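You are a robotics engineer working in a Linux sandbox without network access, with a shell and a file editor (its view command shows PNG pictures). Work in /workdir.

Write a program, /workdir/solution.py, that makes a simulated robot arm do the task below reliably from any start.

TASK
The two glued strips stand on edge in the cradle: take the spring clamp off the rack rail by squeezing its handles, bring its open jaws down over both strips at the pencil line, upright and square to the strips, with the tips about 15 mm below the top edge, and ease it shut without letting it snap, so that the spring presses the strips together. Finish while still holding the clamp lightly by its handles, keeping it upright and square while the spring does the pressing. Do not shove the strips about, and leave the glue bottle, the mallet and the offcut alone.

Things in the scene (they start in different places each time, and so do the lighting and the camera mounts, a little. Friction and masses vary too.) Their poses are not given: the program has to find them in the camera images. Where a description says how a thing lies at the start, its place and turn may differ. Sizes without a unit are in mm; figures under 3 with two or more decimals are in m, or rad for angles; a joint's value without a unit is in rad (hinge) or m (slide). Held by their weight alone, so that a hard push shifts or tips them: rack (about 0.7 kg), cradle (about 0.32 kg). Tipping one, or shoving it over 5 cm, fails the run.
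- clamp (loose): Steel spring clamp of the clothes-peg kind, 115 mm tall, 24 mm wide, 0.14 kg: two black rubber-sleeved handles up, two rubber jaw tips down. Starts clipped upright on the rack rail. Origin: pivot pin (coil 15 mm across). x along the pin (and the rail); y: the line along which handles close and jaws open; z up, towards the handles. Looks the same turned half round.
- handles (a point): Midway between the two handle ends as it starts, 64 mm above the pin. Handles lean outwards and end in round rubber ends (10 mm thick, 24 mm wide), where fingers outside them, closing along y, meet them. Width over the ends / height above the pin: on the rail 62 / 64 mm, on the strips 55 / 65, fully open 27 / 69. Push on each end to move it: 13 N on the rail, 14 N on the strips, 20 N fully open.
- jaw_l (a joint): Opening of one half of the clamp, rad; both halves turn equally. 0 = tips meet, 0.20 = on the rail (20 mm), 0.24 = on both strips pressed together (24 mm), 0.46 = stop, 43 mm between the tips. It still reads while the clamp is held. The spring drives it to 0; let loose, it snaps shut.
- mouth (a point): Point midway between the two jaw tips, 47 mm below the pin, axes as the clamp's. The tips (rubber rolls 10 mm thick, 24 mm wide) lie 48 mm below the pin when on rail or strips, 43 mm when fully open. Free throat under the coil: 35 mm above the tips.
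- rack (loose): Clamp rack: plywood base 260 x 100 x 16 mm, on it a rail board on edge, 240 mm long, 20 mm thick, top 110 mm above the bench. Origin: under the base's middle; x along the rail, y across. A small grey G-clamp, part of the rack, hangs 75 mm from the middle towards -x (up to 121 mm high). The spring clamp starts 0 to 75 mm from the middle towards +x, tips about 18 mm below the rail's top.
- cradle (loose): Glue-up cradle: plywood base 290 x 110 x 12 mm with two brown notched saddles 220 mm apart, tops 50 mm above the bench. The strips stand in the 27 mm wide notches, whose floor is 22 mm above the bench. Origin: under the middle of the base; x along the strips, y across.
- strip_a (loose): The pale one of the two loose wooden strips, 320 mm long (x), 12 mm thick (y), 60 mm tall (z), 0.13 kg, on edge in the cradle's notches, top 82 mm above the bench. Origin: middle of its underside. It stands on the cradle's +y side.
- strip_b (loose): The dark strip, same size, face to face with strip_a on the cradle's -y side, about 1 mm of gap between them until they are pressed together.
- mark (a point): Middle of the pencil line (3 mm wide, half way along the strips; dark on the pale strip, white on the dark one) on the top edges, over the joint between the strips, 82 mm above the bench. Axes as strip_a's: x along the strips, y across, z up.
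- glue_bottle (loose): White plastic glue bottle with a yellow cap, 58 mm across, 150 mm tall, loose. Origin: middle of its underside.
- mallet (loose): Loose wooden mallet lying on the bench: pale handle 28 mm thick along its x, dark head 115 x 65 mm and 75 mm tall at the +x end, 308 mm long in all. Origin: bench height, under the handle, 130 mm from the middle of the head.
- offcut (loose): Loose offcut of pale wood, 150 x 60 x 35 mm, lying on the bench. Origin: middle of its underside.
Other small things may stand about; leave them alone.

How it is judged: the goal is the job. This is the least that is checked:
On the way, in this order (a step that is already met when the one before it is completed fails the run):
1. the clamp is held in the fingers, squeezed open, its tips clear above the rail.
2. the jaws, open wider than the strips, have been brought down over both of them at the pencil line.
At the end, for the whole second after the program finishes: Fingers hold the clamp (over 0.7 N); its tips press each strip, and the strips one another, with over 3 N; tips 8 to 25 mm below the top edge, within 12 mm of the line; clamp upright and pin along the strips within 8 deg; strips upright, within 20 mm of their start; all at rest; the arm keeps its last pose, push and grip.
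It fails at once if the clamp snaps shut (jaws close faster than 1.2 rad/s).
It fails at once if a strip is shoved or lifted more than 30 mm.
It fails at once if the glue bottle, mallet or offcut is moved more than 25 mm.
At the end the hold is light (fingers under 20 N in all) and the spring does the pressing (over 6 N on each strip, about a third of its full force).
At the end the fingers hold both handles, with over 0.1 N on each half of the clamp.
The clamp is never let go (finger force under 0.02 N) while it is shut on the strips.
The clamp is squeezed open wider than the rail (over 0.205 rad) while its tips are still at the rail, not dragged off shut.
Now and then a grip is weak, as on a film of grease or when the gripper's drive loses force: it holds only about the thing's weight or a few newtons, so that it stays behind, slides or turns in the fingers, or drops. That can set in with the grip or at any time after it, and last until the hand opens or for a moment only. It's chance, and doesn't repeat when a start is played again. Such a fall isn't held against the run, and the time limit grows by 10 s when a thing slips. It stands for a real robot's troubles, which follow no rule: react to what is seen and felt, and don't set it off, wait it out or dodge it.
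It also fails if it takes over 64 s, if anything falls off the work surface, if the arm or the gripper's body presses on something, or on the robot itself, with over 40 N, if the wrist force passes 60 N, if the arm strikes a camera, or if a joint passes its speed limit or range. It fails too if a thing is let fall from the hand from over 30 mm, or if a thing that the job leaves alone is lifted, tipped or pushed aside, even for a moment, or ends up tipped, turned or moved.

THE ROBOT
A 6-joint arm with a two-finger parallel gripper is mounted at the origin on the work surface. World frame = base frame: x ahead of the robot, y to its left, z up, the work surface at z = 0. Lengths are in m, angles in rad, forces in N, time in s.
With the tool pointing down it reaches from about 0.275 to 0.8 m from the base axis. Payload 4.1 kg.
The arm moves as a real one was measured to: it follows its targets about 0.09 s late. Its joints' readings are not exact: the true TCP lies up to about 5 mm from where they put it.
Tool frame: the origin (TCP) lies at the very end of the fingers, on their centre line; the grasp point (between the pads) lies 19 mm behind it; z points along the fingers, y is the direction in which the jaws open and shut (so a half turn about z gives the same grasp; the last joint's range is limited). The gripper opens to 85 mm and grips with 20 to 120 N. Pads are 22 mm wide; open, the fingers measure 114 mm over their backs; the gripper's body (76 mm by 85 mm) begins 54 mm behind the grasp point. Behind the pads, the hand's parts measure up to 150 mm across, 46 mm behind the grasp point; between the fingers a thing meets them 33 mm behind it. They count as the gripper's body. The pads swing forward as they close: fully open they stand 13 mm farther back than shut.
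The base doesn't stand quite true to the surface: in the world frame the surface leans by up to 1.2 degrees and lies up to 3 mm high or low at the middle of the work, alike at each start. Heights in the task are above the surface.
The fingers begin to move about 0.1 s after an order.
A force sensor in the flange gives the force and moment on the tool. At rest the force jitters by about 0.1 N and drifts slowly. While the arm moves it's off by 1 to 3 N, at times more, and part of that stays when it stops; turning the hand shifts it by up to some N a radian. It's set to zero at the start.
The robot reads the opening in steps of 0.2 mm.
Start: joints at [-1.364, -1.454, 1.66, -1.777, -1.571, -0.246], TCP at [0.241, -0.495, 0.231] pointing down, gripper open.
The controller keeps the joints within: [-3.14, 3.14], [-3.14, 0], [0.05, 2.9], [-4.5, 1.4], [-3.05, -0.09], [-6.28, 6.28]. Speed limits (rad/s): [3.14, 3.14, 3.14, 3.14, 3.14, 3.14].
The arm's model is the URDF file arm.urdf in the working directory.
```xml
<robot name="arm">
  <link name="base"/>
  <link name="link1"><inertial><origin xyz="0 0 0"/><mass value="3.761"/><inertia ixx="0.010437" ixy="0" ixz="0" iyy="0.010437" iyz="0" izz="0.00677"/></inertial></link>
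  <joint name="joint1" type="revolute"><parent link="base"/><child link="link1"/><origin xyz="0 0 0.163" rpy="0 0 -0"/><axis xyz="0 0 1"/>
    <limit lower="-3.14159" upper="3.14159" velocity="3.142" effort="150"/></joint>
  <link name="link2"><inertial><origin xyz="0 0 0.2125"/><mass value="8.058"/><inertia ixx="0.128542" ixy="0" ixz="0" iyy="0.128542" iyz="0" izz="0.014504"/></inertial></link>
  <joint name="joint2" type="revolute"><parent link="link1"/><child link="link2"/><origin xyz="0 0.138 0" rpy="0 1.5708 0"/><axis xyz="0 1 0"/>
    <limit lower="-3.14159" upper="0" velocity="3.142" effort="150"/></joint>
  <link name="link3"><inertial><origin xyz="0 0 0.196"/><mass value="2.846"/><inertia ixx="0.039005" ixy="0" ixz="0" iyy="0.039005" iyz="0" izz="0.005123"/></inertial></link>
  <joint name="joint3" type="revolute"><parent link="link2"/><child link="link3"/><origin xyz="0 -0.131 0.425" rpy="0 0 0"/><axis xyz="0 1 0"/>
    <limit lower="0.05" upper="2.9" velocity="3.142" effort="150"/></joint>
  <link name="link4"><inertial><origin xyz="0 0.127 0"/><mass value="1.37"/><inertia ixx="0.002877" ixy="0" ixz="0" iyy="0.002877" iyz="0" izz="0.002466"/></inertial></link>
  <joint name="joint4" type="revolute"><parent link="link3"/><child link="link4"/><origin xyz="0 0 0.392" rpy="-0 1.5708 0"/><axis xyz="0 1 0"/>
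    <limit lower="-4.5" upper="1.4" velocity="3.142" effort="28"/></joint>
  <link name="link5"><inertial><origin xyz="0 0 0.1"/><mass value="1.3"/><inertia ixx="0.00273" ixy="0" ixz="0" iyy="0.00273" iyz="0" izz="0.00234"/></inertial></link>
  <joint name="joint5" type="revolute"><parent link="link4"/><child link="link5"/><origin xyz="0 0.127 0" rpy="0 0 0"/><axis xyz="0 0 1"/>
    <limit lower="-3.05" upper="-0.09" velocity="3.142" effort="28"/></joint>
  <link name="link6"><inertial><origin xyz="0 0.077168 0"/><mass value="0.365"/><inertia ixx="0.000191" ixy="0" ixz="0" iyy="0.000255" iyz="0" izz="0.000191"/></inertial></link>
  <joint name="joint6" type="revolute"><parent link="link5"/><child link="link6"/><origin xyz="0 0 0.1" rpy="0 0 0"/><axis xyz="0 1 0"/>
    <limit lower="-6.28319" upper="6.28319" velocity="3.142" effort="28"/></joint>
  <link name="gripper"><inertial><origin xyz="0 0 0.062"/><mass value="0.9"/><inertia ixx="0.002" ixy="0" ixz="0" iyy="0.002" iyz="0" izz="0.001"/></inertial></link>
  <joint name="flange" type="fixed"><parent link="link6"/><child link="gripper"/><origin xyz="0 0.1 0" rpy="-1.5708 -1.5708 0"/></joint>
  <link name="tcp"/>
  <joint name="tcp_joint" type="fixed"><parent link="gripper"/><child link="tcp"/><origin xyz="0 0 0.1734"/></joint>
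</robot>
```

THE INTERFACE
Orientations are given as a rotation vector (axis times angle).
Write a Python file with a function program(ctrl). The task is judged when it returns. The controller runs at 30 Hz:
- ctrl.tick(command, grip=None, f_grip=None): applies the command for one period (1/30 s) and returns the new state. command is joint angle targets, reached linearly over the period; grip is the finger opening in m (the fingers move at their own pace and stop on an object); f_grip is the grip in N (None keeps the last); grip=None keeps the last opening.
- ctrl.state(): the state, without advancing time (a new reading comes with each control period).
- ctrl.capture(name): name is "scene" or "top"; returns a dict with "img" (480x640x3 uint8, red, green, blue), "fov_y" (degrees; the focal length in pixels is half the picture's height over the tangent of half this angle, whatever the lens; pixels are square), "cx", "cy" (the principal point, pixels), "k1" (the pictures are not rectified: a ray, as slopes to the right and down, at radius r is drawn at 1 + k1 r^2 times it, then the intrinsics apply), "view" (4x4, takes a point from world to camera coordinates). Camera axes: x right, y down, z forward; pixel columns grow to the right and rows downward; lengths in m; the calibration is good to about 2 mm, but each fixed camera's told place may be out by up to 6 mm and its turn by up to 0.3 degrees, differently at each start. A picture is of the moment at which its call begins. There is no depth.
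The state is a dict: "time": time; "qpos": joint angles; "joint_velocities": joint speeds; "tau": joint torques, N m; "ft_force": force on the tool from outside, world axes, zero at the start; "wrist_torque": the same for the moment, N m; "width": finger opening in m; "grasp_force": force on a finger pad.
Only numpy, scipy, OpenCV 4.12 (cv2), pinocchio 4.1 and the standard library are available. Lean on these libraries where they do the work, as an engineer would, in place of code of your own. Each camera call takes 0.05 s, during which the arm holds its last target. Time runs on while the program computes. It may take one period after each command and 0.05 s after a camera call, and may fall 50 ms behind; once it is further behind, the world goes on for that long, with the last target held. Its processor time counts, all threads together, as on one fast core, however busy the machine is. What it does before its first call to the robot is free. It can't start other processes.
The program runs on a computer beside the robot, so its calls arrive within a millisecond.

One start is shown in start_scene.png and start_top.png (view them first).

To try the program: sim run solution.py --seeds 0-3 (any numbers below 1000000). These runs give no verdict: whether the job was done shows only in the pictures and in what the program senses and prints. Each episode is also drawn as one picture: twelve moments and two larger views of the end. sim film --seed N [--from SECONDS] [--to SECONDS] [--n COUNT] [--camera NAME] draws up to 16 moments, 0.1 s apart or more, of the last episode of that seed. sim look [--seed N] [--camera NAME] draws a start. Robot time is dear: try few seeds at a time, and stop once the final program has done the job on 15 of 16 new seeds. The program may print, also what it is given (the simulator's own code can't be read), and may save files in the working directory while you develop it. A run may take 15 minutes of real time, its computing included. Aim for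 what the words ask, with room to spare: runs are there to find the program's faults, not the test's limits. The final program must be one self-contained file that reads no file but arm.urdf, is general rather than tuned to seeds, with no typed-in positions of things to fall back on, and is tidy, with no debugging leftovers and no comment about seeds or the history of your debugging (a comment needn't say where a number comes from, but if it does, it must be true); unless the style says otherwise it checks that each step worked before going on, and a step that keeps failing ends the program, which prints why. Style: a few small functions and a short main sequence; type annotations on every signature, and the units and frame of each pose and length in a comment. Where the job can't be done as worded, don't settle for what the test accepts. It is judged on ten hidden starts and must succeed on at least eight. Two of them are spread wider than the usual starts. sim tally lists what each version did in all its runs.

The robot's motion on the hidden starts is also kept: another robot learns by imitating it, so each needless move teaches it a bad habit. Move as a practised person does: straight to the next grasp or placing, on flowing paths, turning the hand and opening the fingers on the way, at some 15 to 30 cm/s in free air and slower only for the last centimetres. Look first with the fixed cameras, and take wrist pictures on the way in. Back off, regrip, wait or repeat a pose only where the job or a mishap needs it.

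View /workdir/start_scene.png

View /workdir/start_top.png

```bash
cd /workdir; ls -la; sim --help; sim run --help; sim look --help; sim film --help; nproc; python3 -c "import cv2, pinocchio, scipy; print(cv2.__version__)"; python3 -c "import matplotlib"
```

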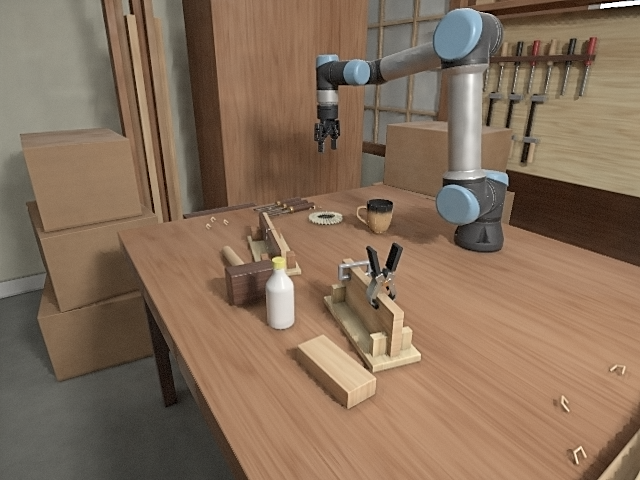

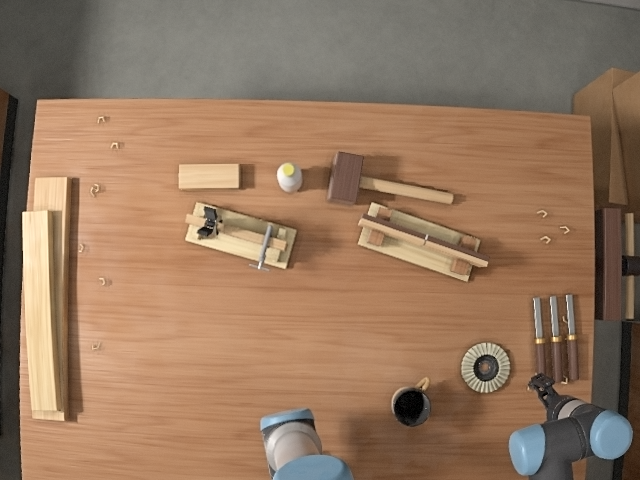

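```text
total 820
drwxr-xr-x  3 agent agent   4096 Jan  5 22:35 .
drwxr-xr-x 23 root  root    4096 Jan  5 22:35 ..
-rw-r--r--  1 agent agent   2853 Jan  1  1970 arm.urdf
drwxr-xr-x  2 agent agent   4096 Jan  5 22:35 pics
-rw-r--r--  1 agent agent 434431 Jan  1  1970 start_scene.png
-rw-r--r--  1 agent agent 384174 Jan  1  1970 start_top.png
usage: sim [-h] {run,look,film,tally} ...

positional arguments:
  {run,look,film,tally}

options:
  -h, --help            show this help message and exit
usage: sim run [-h] [--seeds SEEDS] [--film] program

positional arguments:
  program

options:
  -h, --help     show this help message and exit
  --seeds SEEDS
  --film
usage: sim look [-h] [--seed SEED] [--camera CAMERA]

options:
  -h, --help       show this help message and exit
  --seed SEED
  --camera CAMERA
usage: sim film [-h] [--seed SEED] [--from START] [--to STOP] [--n N]
                [--camera CAMERA]

options:
  -h, --help       show this help message and exit
  --seed SEED
  --from START
  --to STOP
  --n N
  --camera CAMERA
4
4.12.0
Traceback (most recent call last):
  File "<string>", line 1, in <module>
    import matplotlib
ModuleNotFoundError: No module named 'matplotlib'
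```

```bash
cd /workdir; mkdir -p data; cat > grab.py <<'E'
import numpy as np, pickle, os, time
def program(ctrl):
    d={n:ctrl.capture(n) for n in("top","scene")}
    d['top2']=ctrl.capture('top'); d['scene2']=ctrl.capture('scene')
    d['state']=ctrl.state()
    h=int(abs(d['top']['view'][0][3])*1e9)%100000
    pickle.dump(d,open(f'data/c_{h}.pkl','wb'))
    print(h)
    for n in("top","scene"):
        c=d[n]; print(n,{k:v for k,v in c.items() if k not in('img','view')}, np.linalg.inv(c['view'])[:3,3])
    print(d['state'])
E
time sim run grab.py --seeds 0-3; ls data pics; sim look --seed 5; sim tally
```

```text
seed 0: ran (1.5 s)
  peaks (forces smoothed over 0.04 s; joint_speed as a share of its limit): {'wrist_N': 0.02, 'joint_speed': 0.0}
  printed:
    39615
    top {'fov_y': 46.649617496532684, 'cx': 314.8066575826367, 'cy': 236.01151266945368, 'k1': -0.17790352814248467} [0.48747003 0.0073032  1.38435532]
    scene {'fov_y': 61.5808372745738, 'cx': 319.66291807377826, 'cy': 245.2552059239089, 'k1': -0.027599881668360964} [1.05766527 0.71073271 0.51429302]
    {'time': 0.2, 'qpos': array([-1.3641  , -1.4535  ,  1.659996, -1.777296, -1.570812, -0.246096]), 'joint_velocities': array([ 0.00118505,  0.00030377,  0.00040478, -0.00068465,  0.00144465,
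            0.00155058]), 'tau': array([-7.54789593e-02, -2.86316718e+01, -2.25820757e+01, -2.49538837e+00,
           -2.49805138e-02, -4.79570026e-03]), 'ft_force': array([-0.37649732, -0.10447815, -0.39514576]), 'wrist_torque': array([0.00296486, 0.01249371, 0.00120272]), 'grasp_force': 0.0, 'width': 0.085306}
seed 1: ran (1.5 s)
  peaks (forces smoothed over 0.04 s; joint_speed as a share of its limit): {'wrist_N': 0.02, 'joint_speed': 0.0}
  printed:
    28437
    top {'fov_y': 46.649617496532684, 'cx': 314.8066575826367, 'cy': 236.01151266945368, 'k1': -0.17790352814248467} [0.46971409 0.01807866 1.4051003 ]
    scene {'fov_y': 61.5808372745738, 'cx': 319.66291807377826, 'cy': 245.2552059239089, 'k1': -0.027599881668360964} [1.06091605 0.68894763 0.47616426]
    {'time': 0.2, 'qpos': array([-1.3641  , -1.453488,  1.659996, -1.77732 , -1.5708  , -0.246108]), 'joint_velocities': array([-9.81283208e-04, -1.06664317e-03,  1.00352732e-03,  7.57335056e-04,
           -7.46009390e-05, -7.19446882e-05]), 'tau': array([-8.24309394e-02, -2.86301212e+01, -2.25835974e+01, -2.49459700e+00,
           -2.22027602e-02, -2.32130450e-03]), 'ft_force': array([-0.14228095, -0.11811021, -0.28122431]), 'wrist_torque': array([0.00576028, 0.00158567, 0.00027978]), 'grasp_force': 0.0, 'width': 0.085306}
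seed 2: ran (1.5 s)
  peaks (forces smoothed over 0.04 s; joint_speed as a share of its limit): {'wrist_N': 0.02, 'joint_speed': 0.0}
  printed:
    55976
    top {'fov_y': 46.649617496532684, 'cx': 314.8066575826367, 'cy': 236.01151266945368, 'k1': -0.17790352814248467} [0.48108018 0.03508537 1.41038113]
    scene {'fov_y': 61.5808372745738, 'cx': 319.66291807377826, 'cy': 245.2552059239089, 'k1': -0.027599881668360964} [1.07714271 0.71675233 0.50023505]
    {'time': 0.2, 'qpos': array([-1.3641  , -1.4535  ,  1.659996, -1.777296, -1.570812, -0.246096]), 'joint_velocities': array([-6.80056712e-04, -1.88753994e-03,  4.38877263e-04,  3.53387835e-04,
           -2.97605039e-05, -4.81621422e-04]), 'tau': array([-8.09413310e-02, -2.86308872e+01, -2.25873409e+01, -2.49901267e+00,
           -1.41653827e-02,  5.39383527e-03]), 'ft_force': array([-0.2067561 , -0.25225334, -0.40856524]), 'wrist_torque': array([ 0.00624067, -0.00217935, -0.00681351]), 'grasp_force': 0.0, 'width': 0.085306}
seed 3: ran (1.5 s)
  peaks (forces smoothed over 0.04 s; joint_speed as a share of its limit): {'wrist_N': 0.02, 'joint_speed': 0.0}
  printed:
    1959
    top {'fov_y': 46.649617496532684, 'cx': 314.8066575826367, 'cy': 236.01151266945368, 'k1': -0.17790352814248467} [0.4940971 0.0182975 1.4116102]
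    scene {'fov_y': 61.5808372745738, 'cx': 319.66291807377826, 'cy': 245.2552059239089, 'k1': -0.027599881668360964} [1.07635046 0.70132465 0.50165039]
    {'time': 0.2, 'qpos': array([-1.364112, -1.4535  ,  1.659996, -1.777296, -1.5708  , -0.246108]), 'joint_velocities': array([-0.00127027, -0.00099114,  0.00104916, -0.00062172, -0.00080413,
            0.00083103]), 'tau': array([-7.99864700e-02, -2.86319930e+01, -2.25847178e+01, -2.49548318e+00,
           -2.25258051e-02,  1.49570768e-03]), 'ft_force': array([ 0.0358855 , -0.2539657 ,  0.07546369]), 'wrist_torque': array([0.00705902, 0.00388848, 0.0060725 ]), 'grasp_force': 0.0, 'width': 0.085306}
4 run
data:
c_1959.pkl
c_28437.pkl
c_39615.pkl
c_55976.pkl

pics:
picture: /workdir/pics/look_1.png
version 1, grab.py: 4 runs, on seeds 0-3; peak wrist force 0 N, highest fall 0 mm, largest shift of a thing to be left alone 0 mm
The program as it stands hasn't run.

real	0m4.391s
user	0m0.026s
sys	0m0.000s
```

```bash
cd /workdir; mv data/c_39615.pkl data/s0.pkl; mv data/c_28437.pkl data/s1.pkl; mv data/c_55976.pkl data/s2.pkl; mv data/c_1959.pkl data/s3.pkl
for s in 4 5 6 7 8 9 10 11 12 13 14 15; do sim run grab.py --seeds $s >/dev/null; mv data/c_*.pkl data/s$s.pkl; done
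cat > mont.py <<'E'
import pickle,cv2,numpy as np
D=[pickle.load(open(f'data/s{i}.pkl','rb')) for i in range(16)]
def m(ims,n): return np.vstack([np.hstack(ims[i:i+n]) for i in range(0,len(ims),n)])
cv2.imwrite('pics/tops.png',m([d['top']['img'][90:400,100:560,::-1] for d in D],4))
cv2.imwrite('pics/scenes.png',m([d['scene']['img'][150:460,100:560,::-1] for d in D],4))
E
python3 mont.py
```

View /workdir/pics/tops.png

View /workdir/pics/scenes.png

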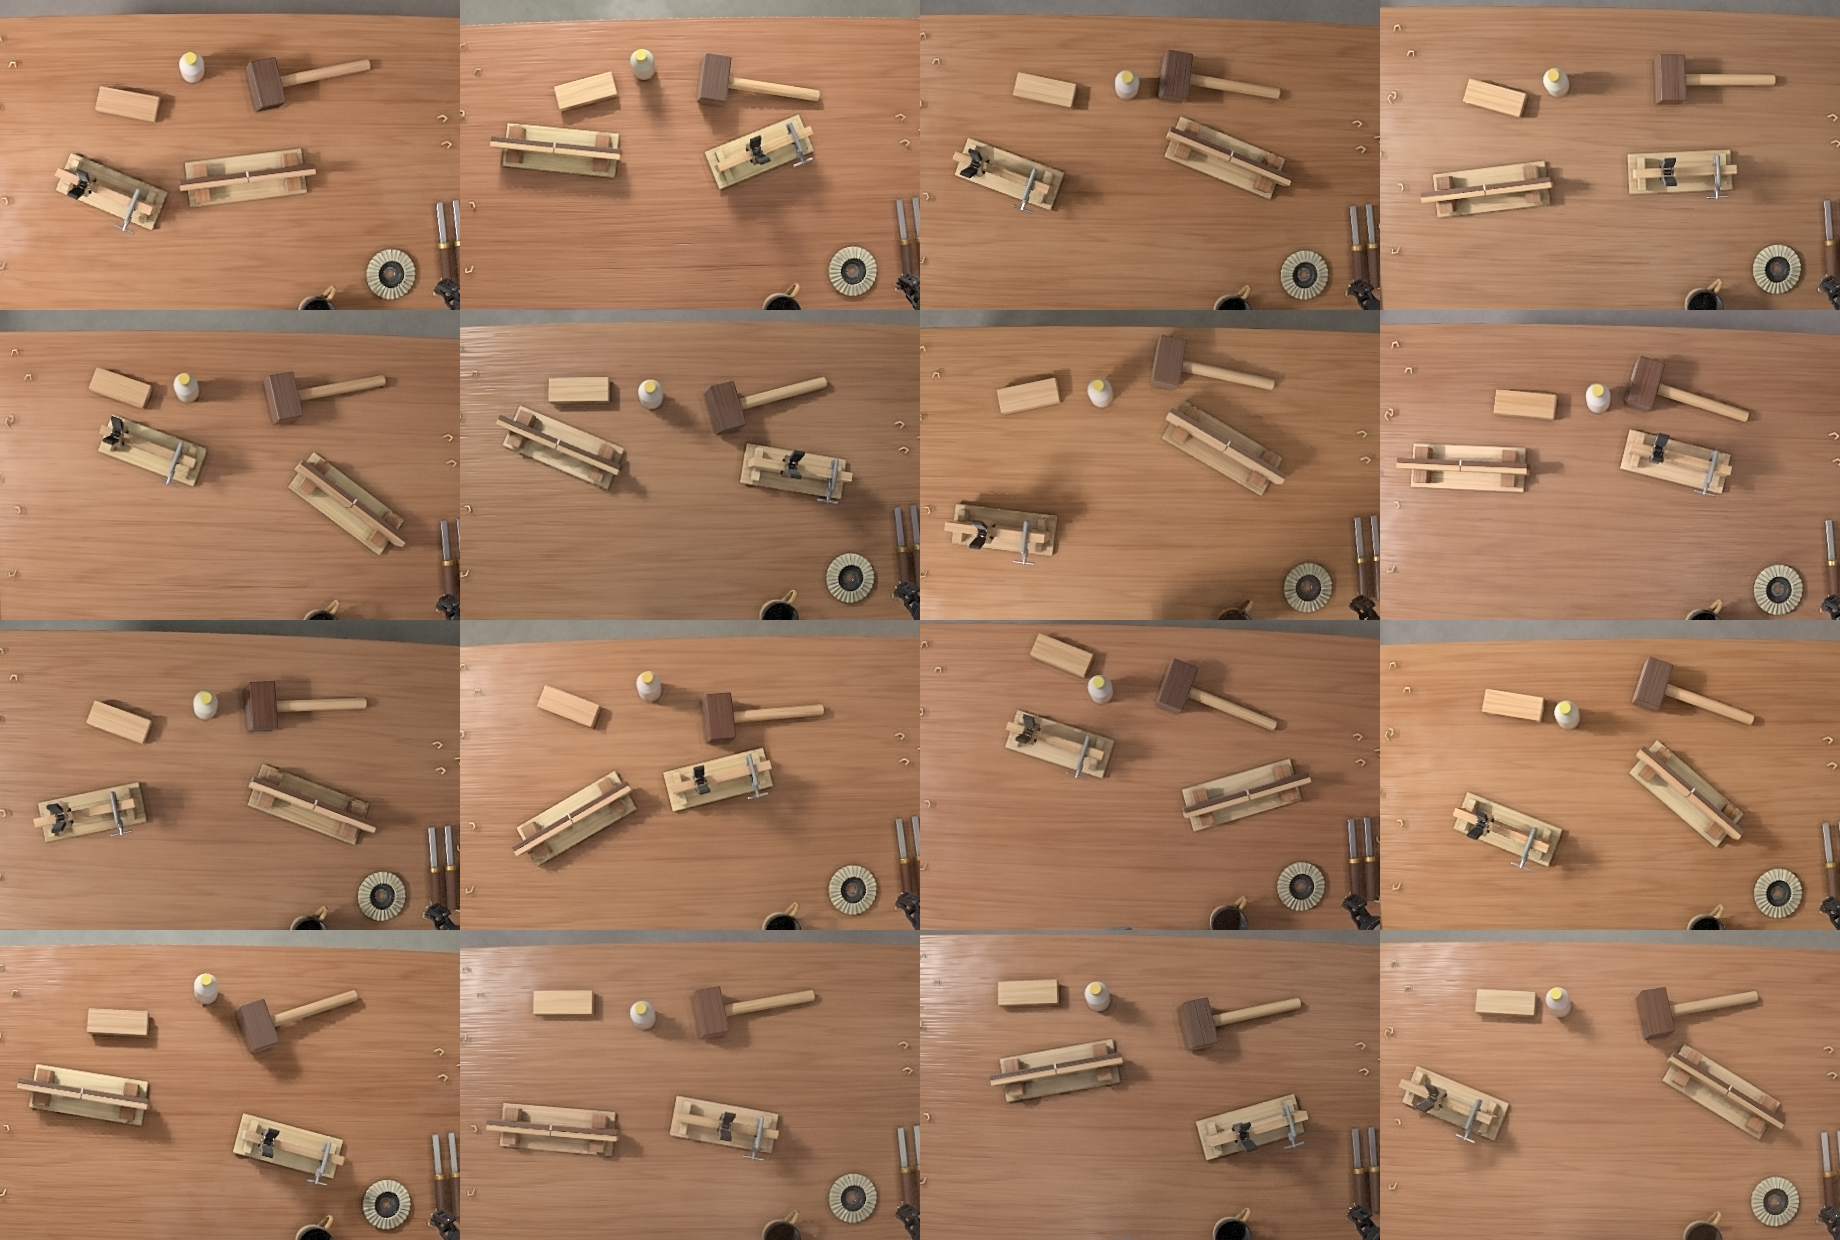

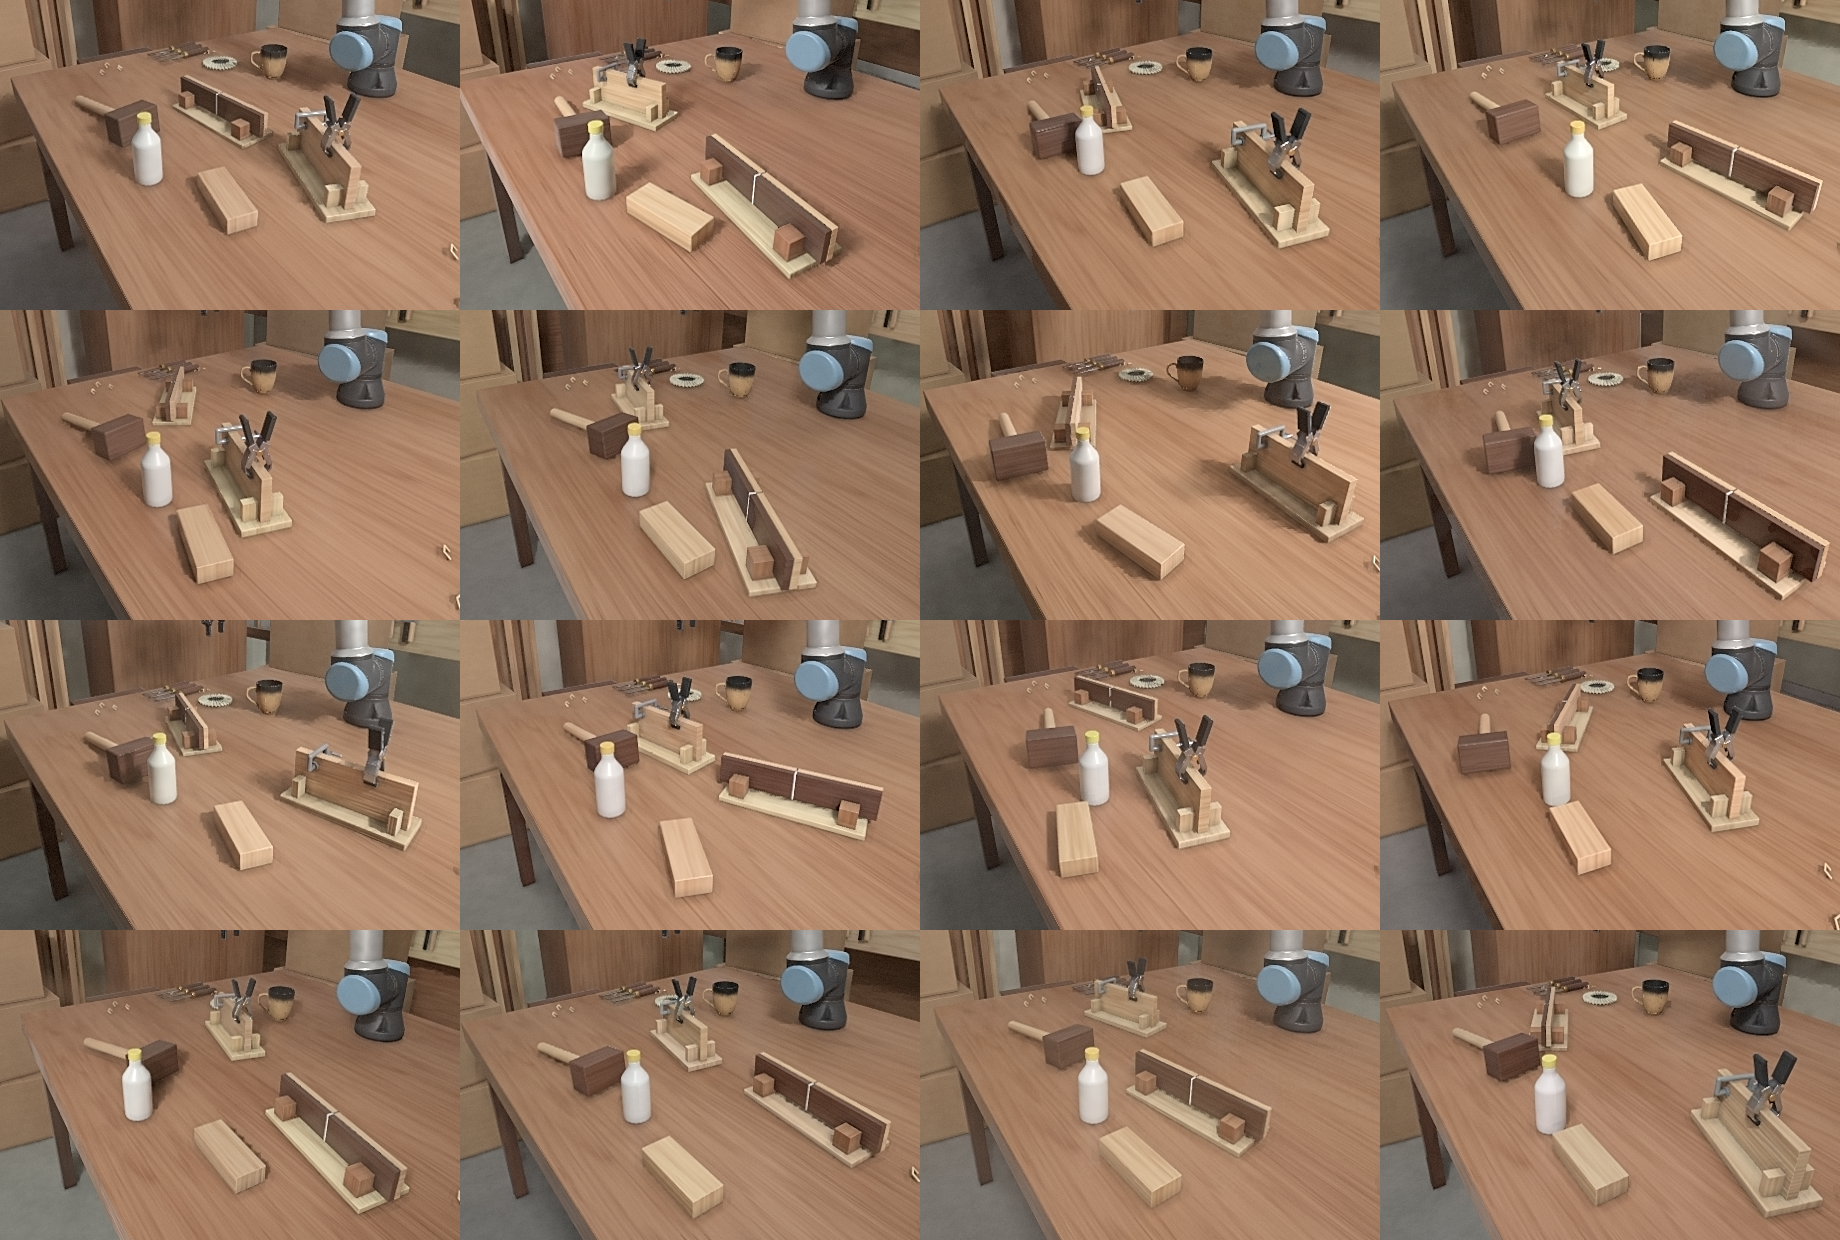

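```bash
cd /workdir; cat > z.py <<'E'
import pickle,cv2,numpy as np
D=[pickle.load(open(f'data/s{i}.pkl','rb')) for i in range(16)]
def c(i,n,x,y,w=150,h=120,s=5):
    im=((D[i][n]['img'].astype(float)+D[i][n+'2']['img'])/2).astype(np.uint8)
    return cv2.resize(im[y:y+h,x:x+w,::-1],None,fx=s,fy=s,interpolation=cv2.INTER_CUBIC)
cv2.imwrite('pics/z.png',np.vstack([np.hstack([c(3,'top',330,205),c(3,'top',132,220)]),np.hstack([c(4,'scene',285,240),c(15,'scene',410,260)]),np.hstack([c(8,'scene',375,245),c(15,'top',100,205)])]))
print(np.std(D[0]['top']['img'].astype(float)-D[0]['top2']['img']))
E
python3 z.py
```

View /workdir/pics/z.png

```text
2.1016882603234275
```

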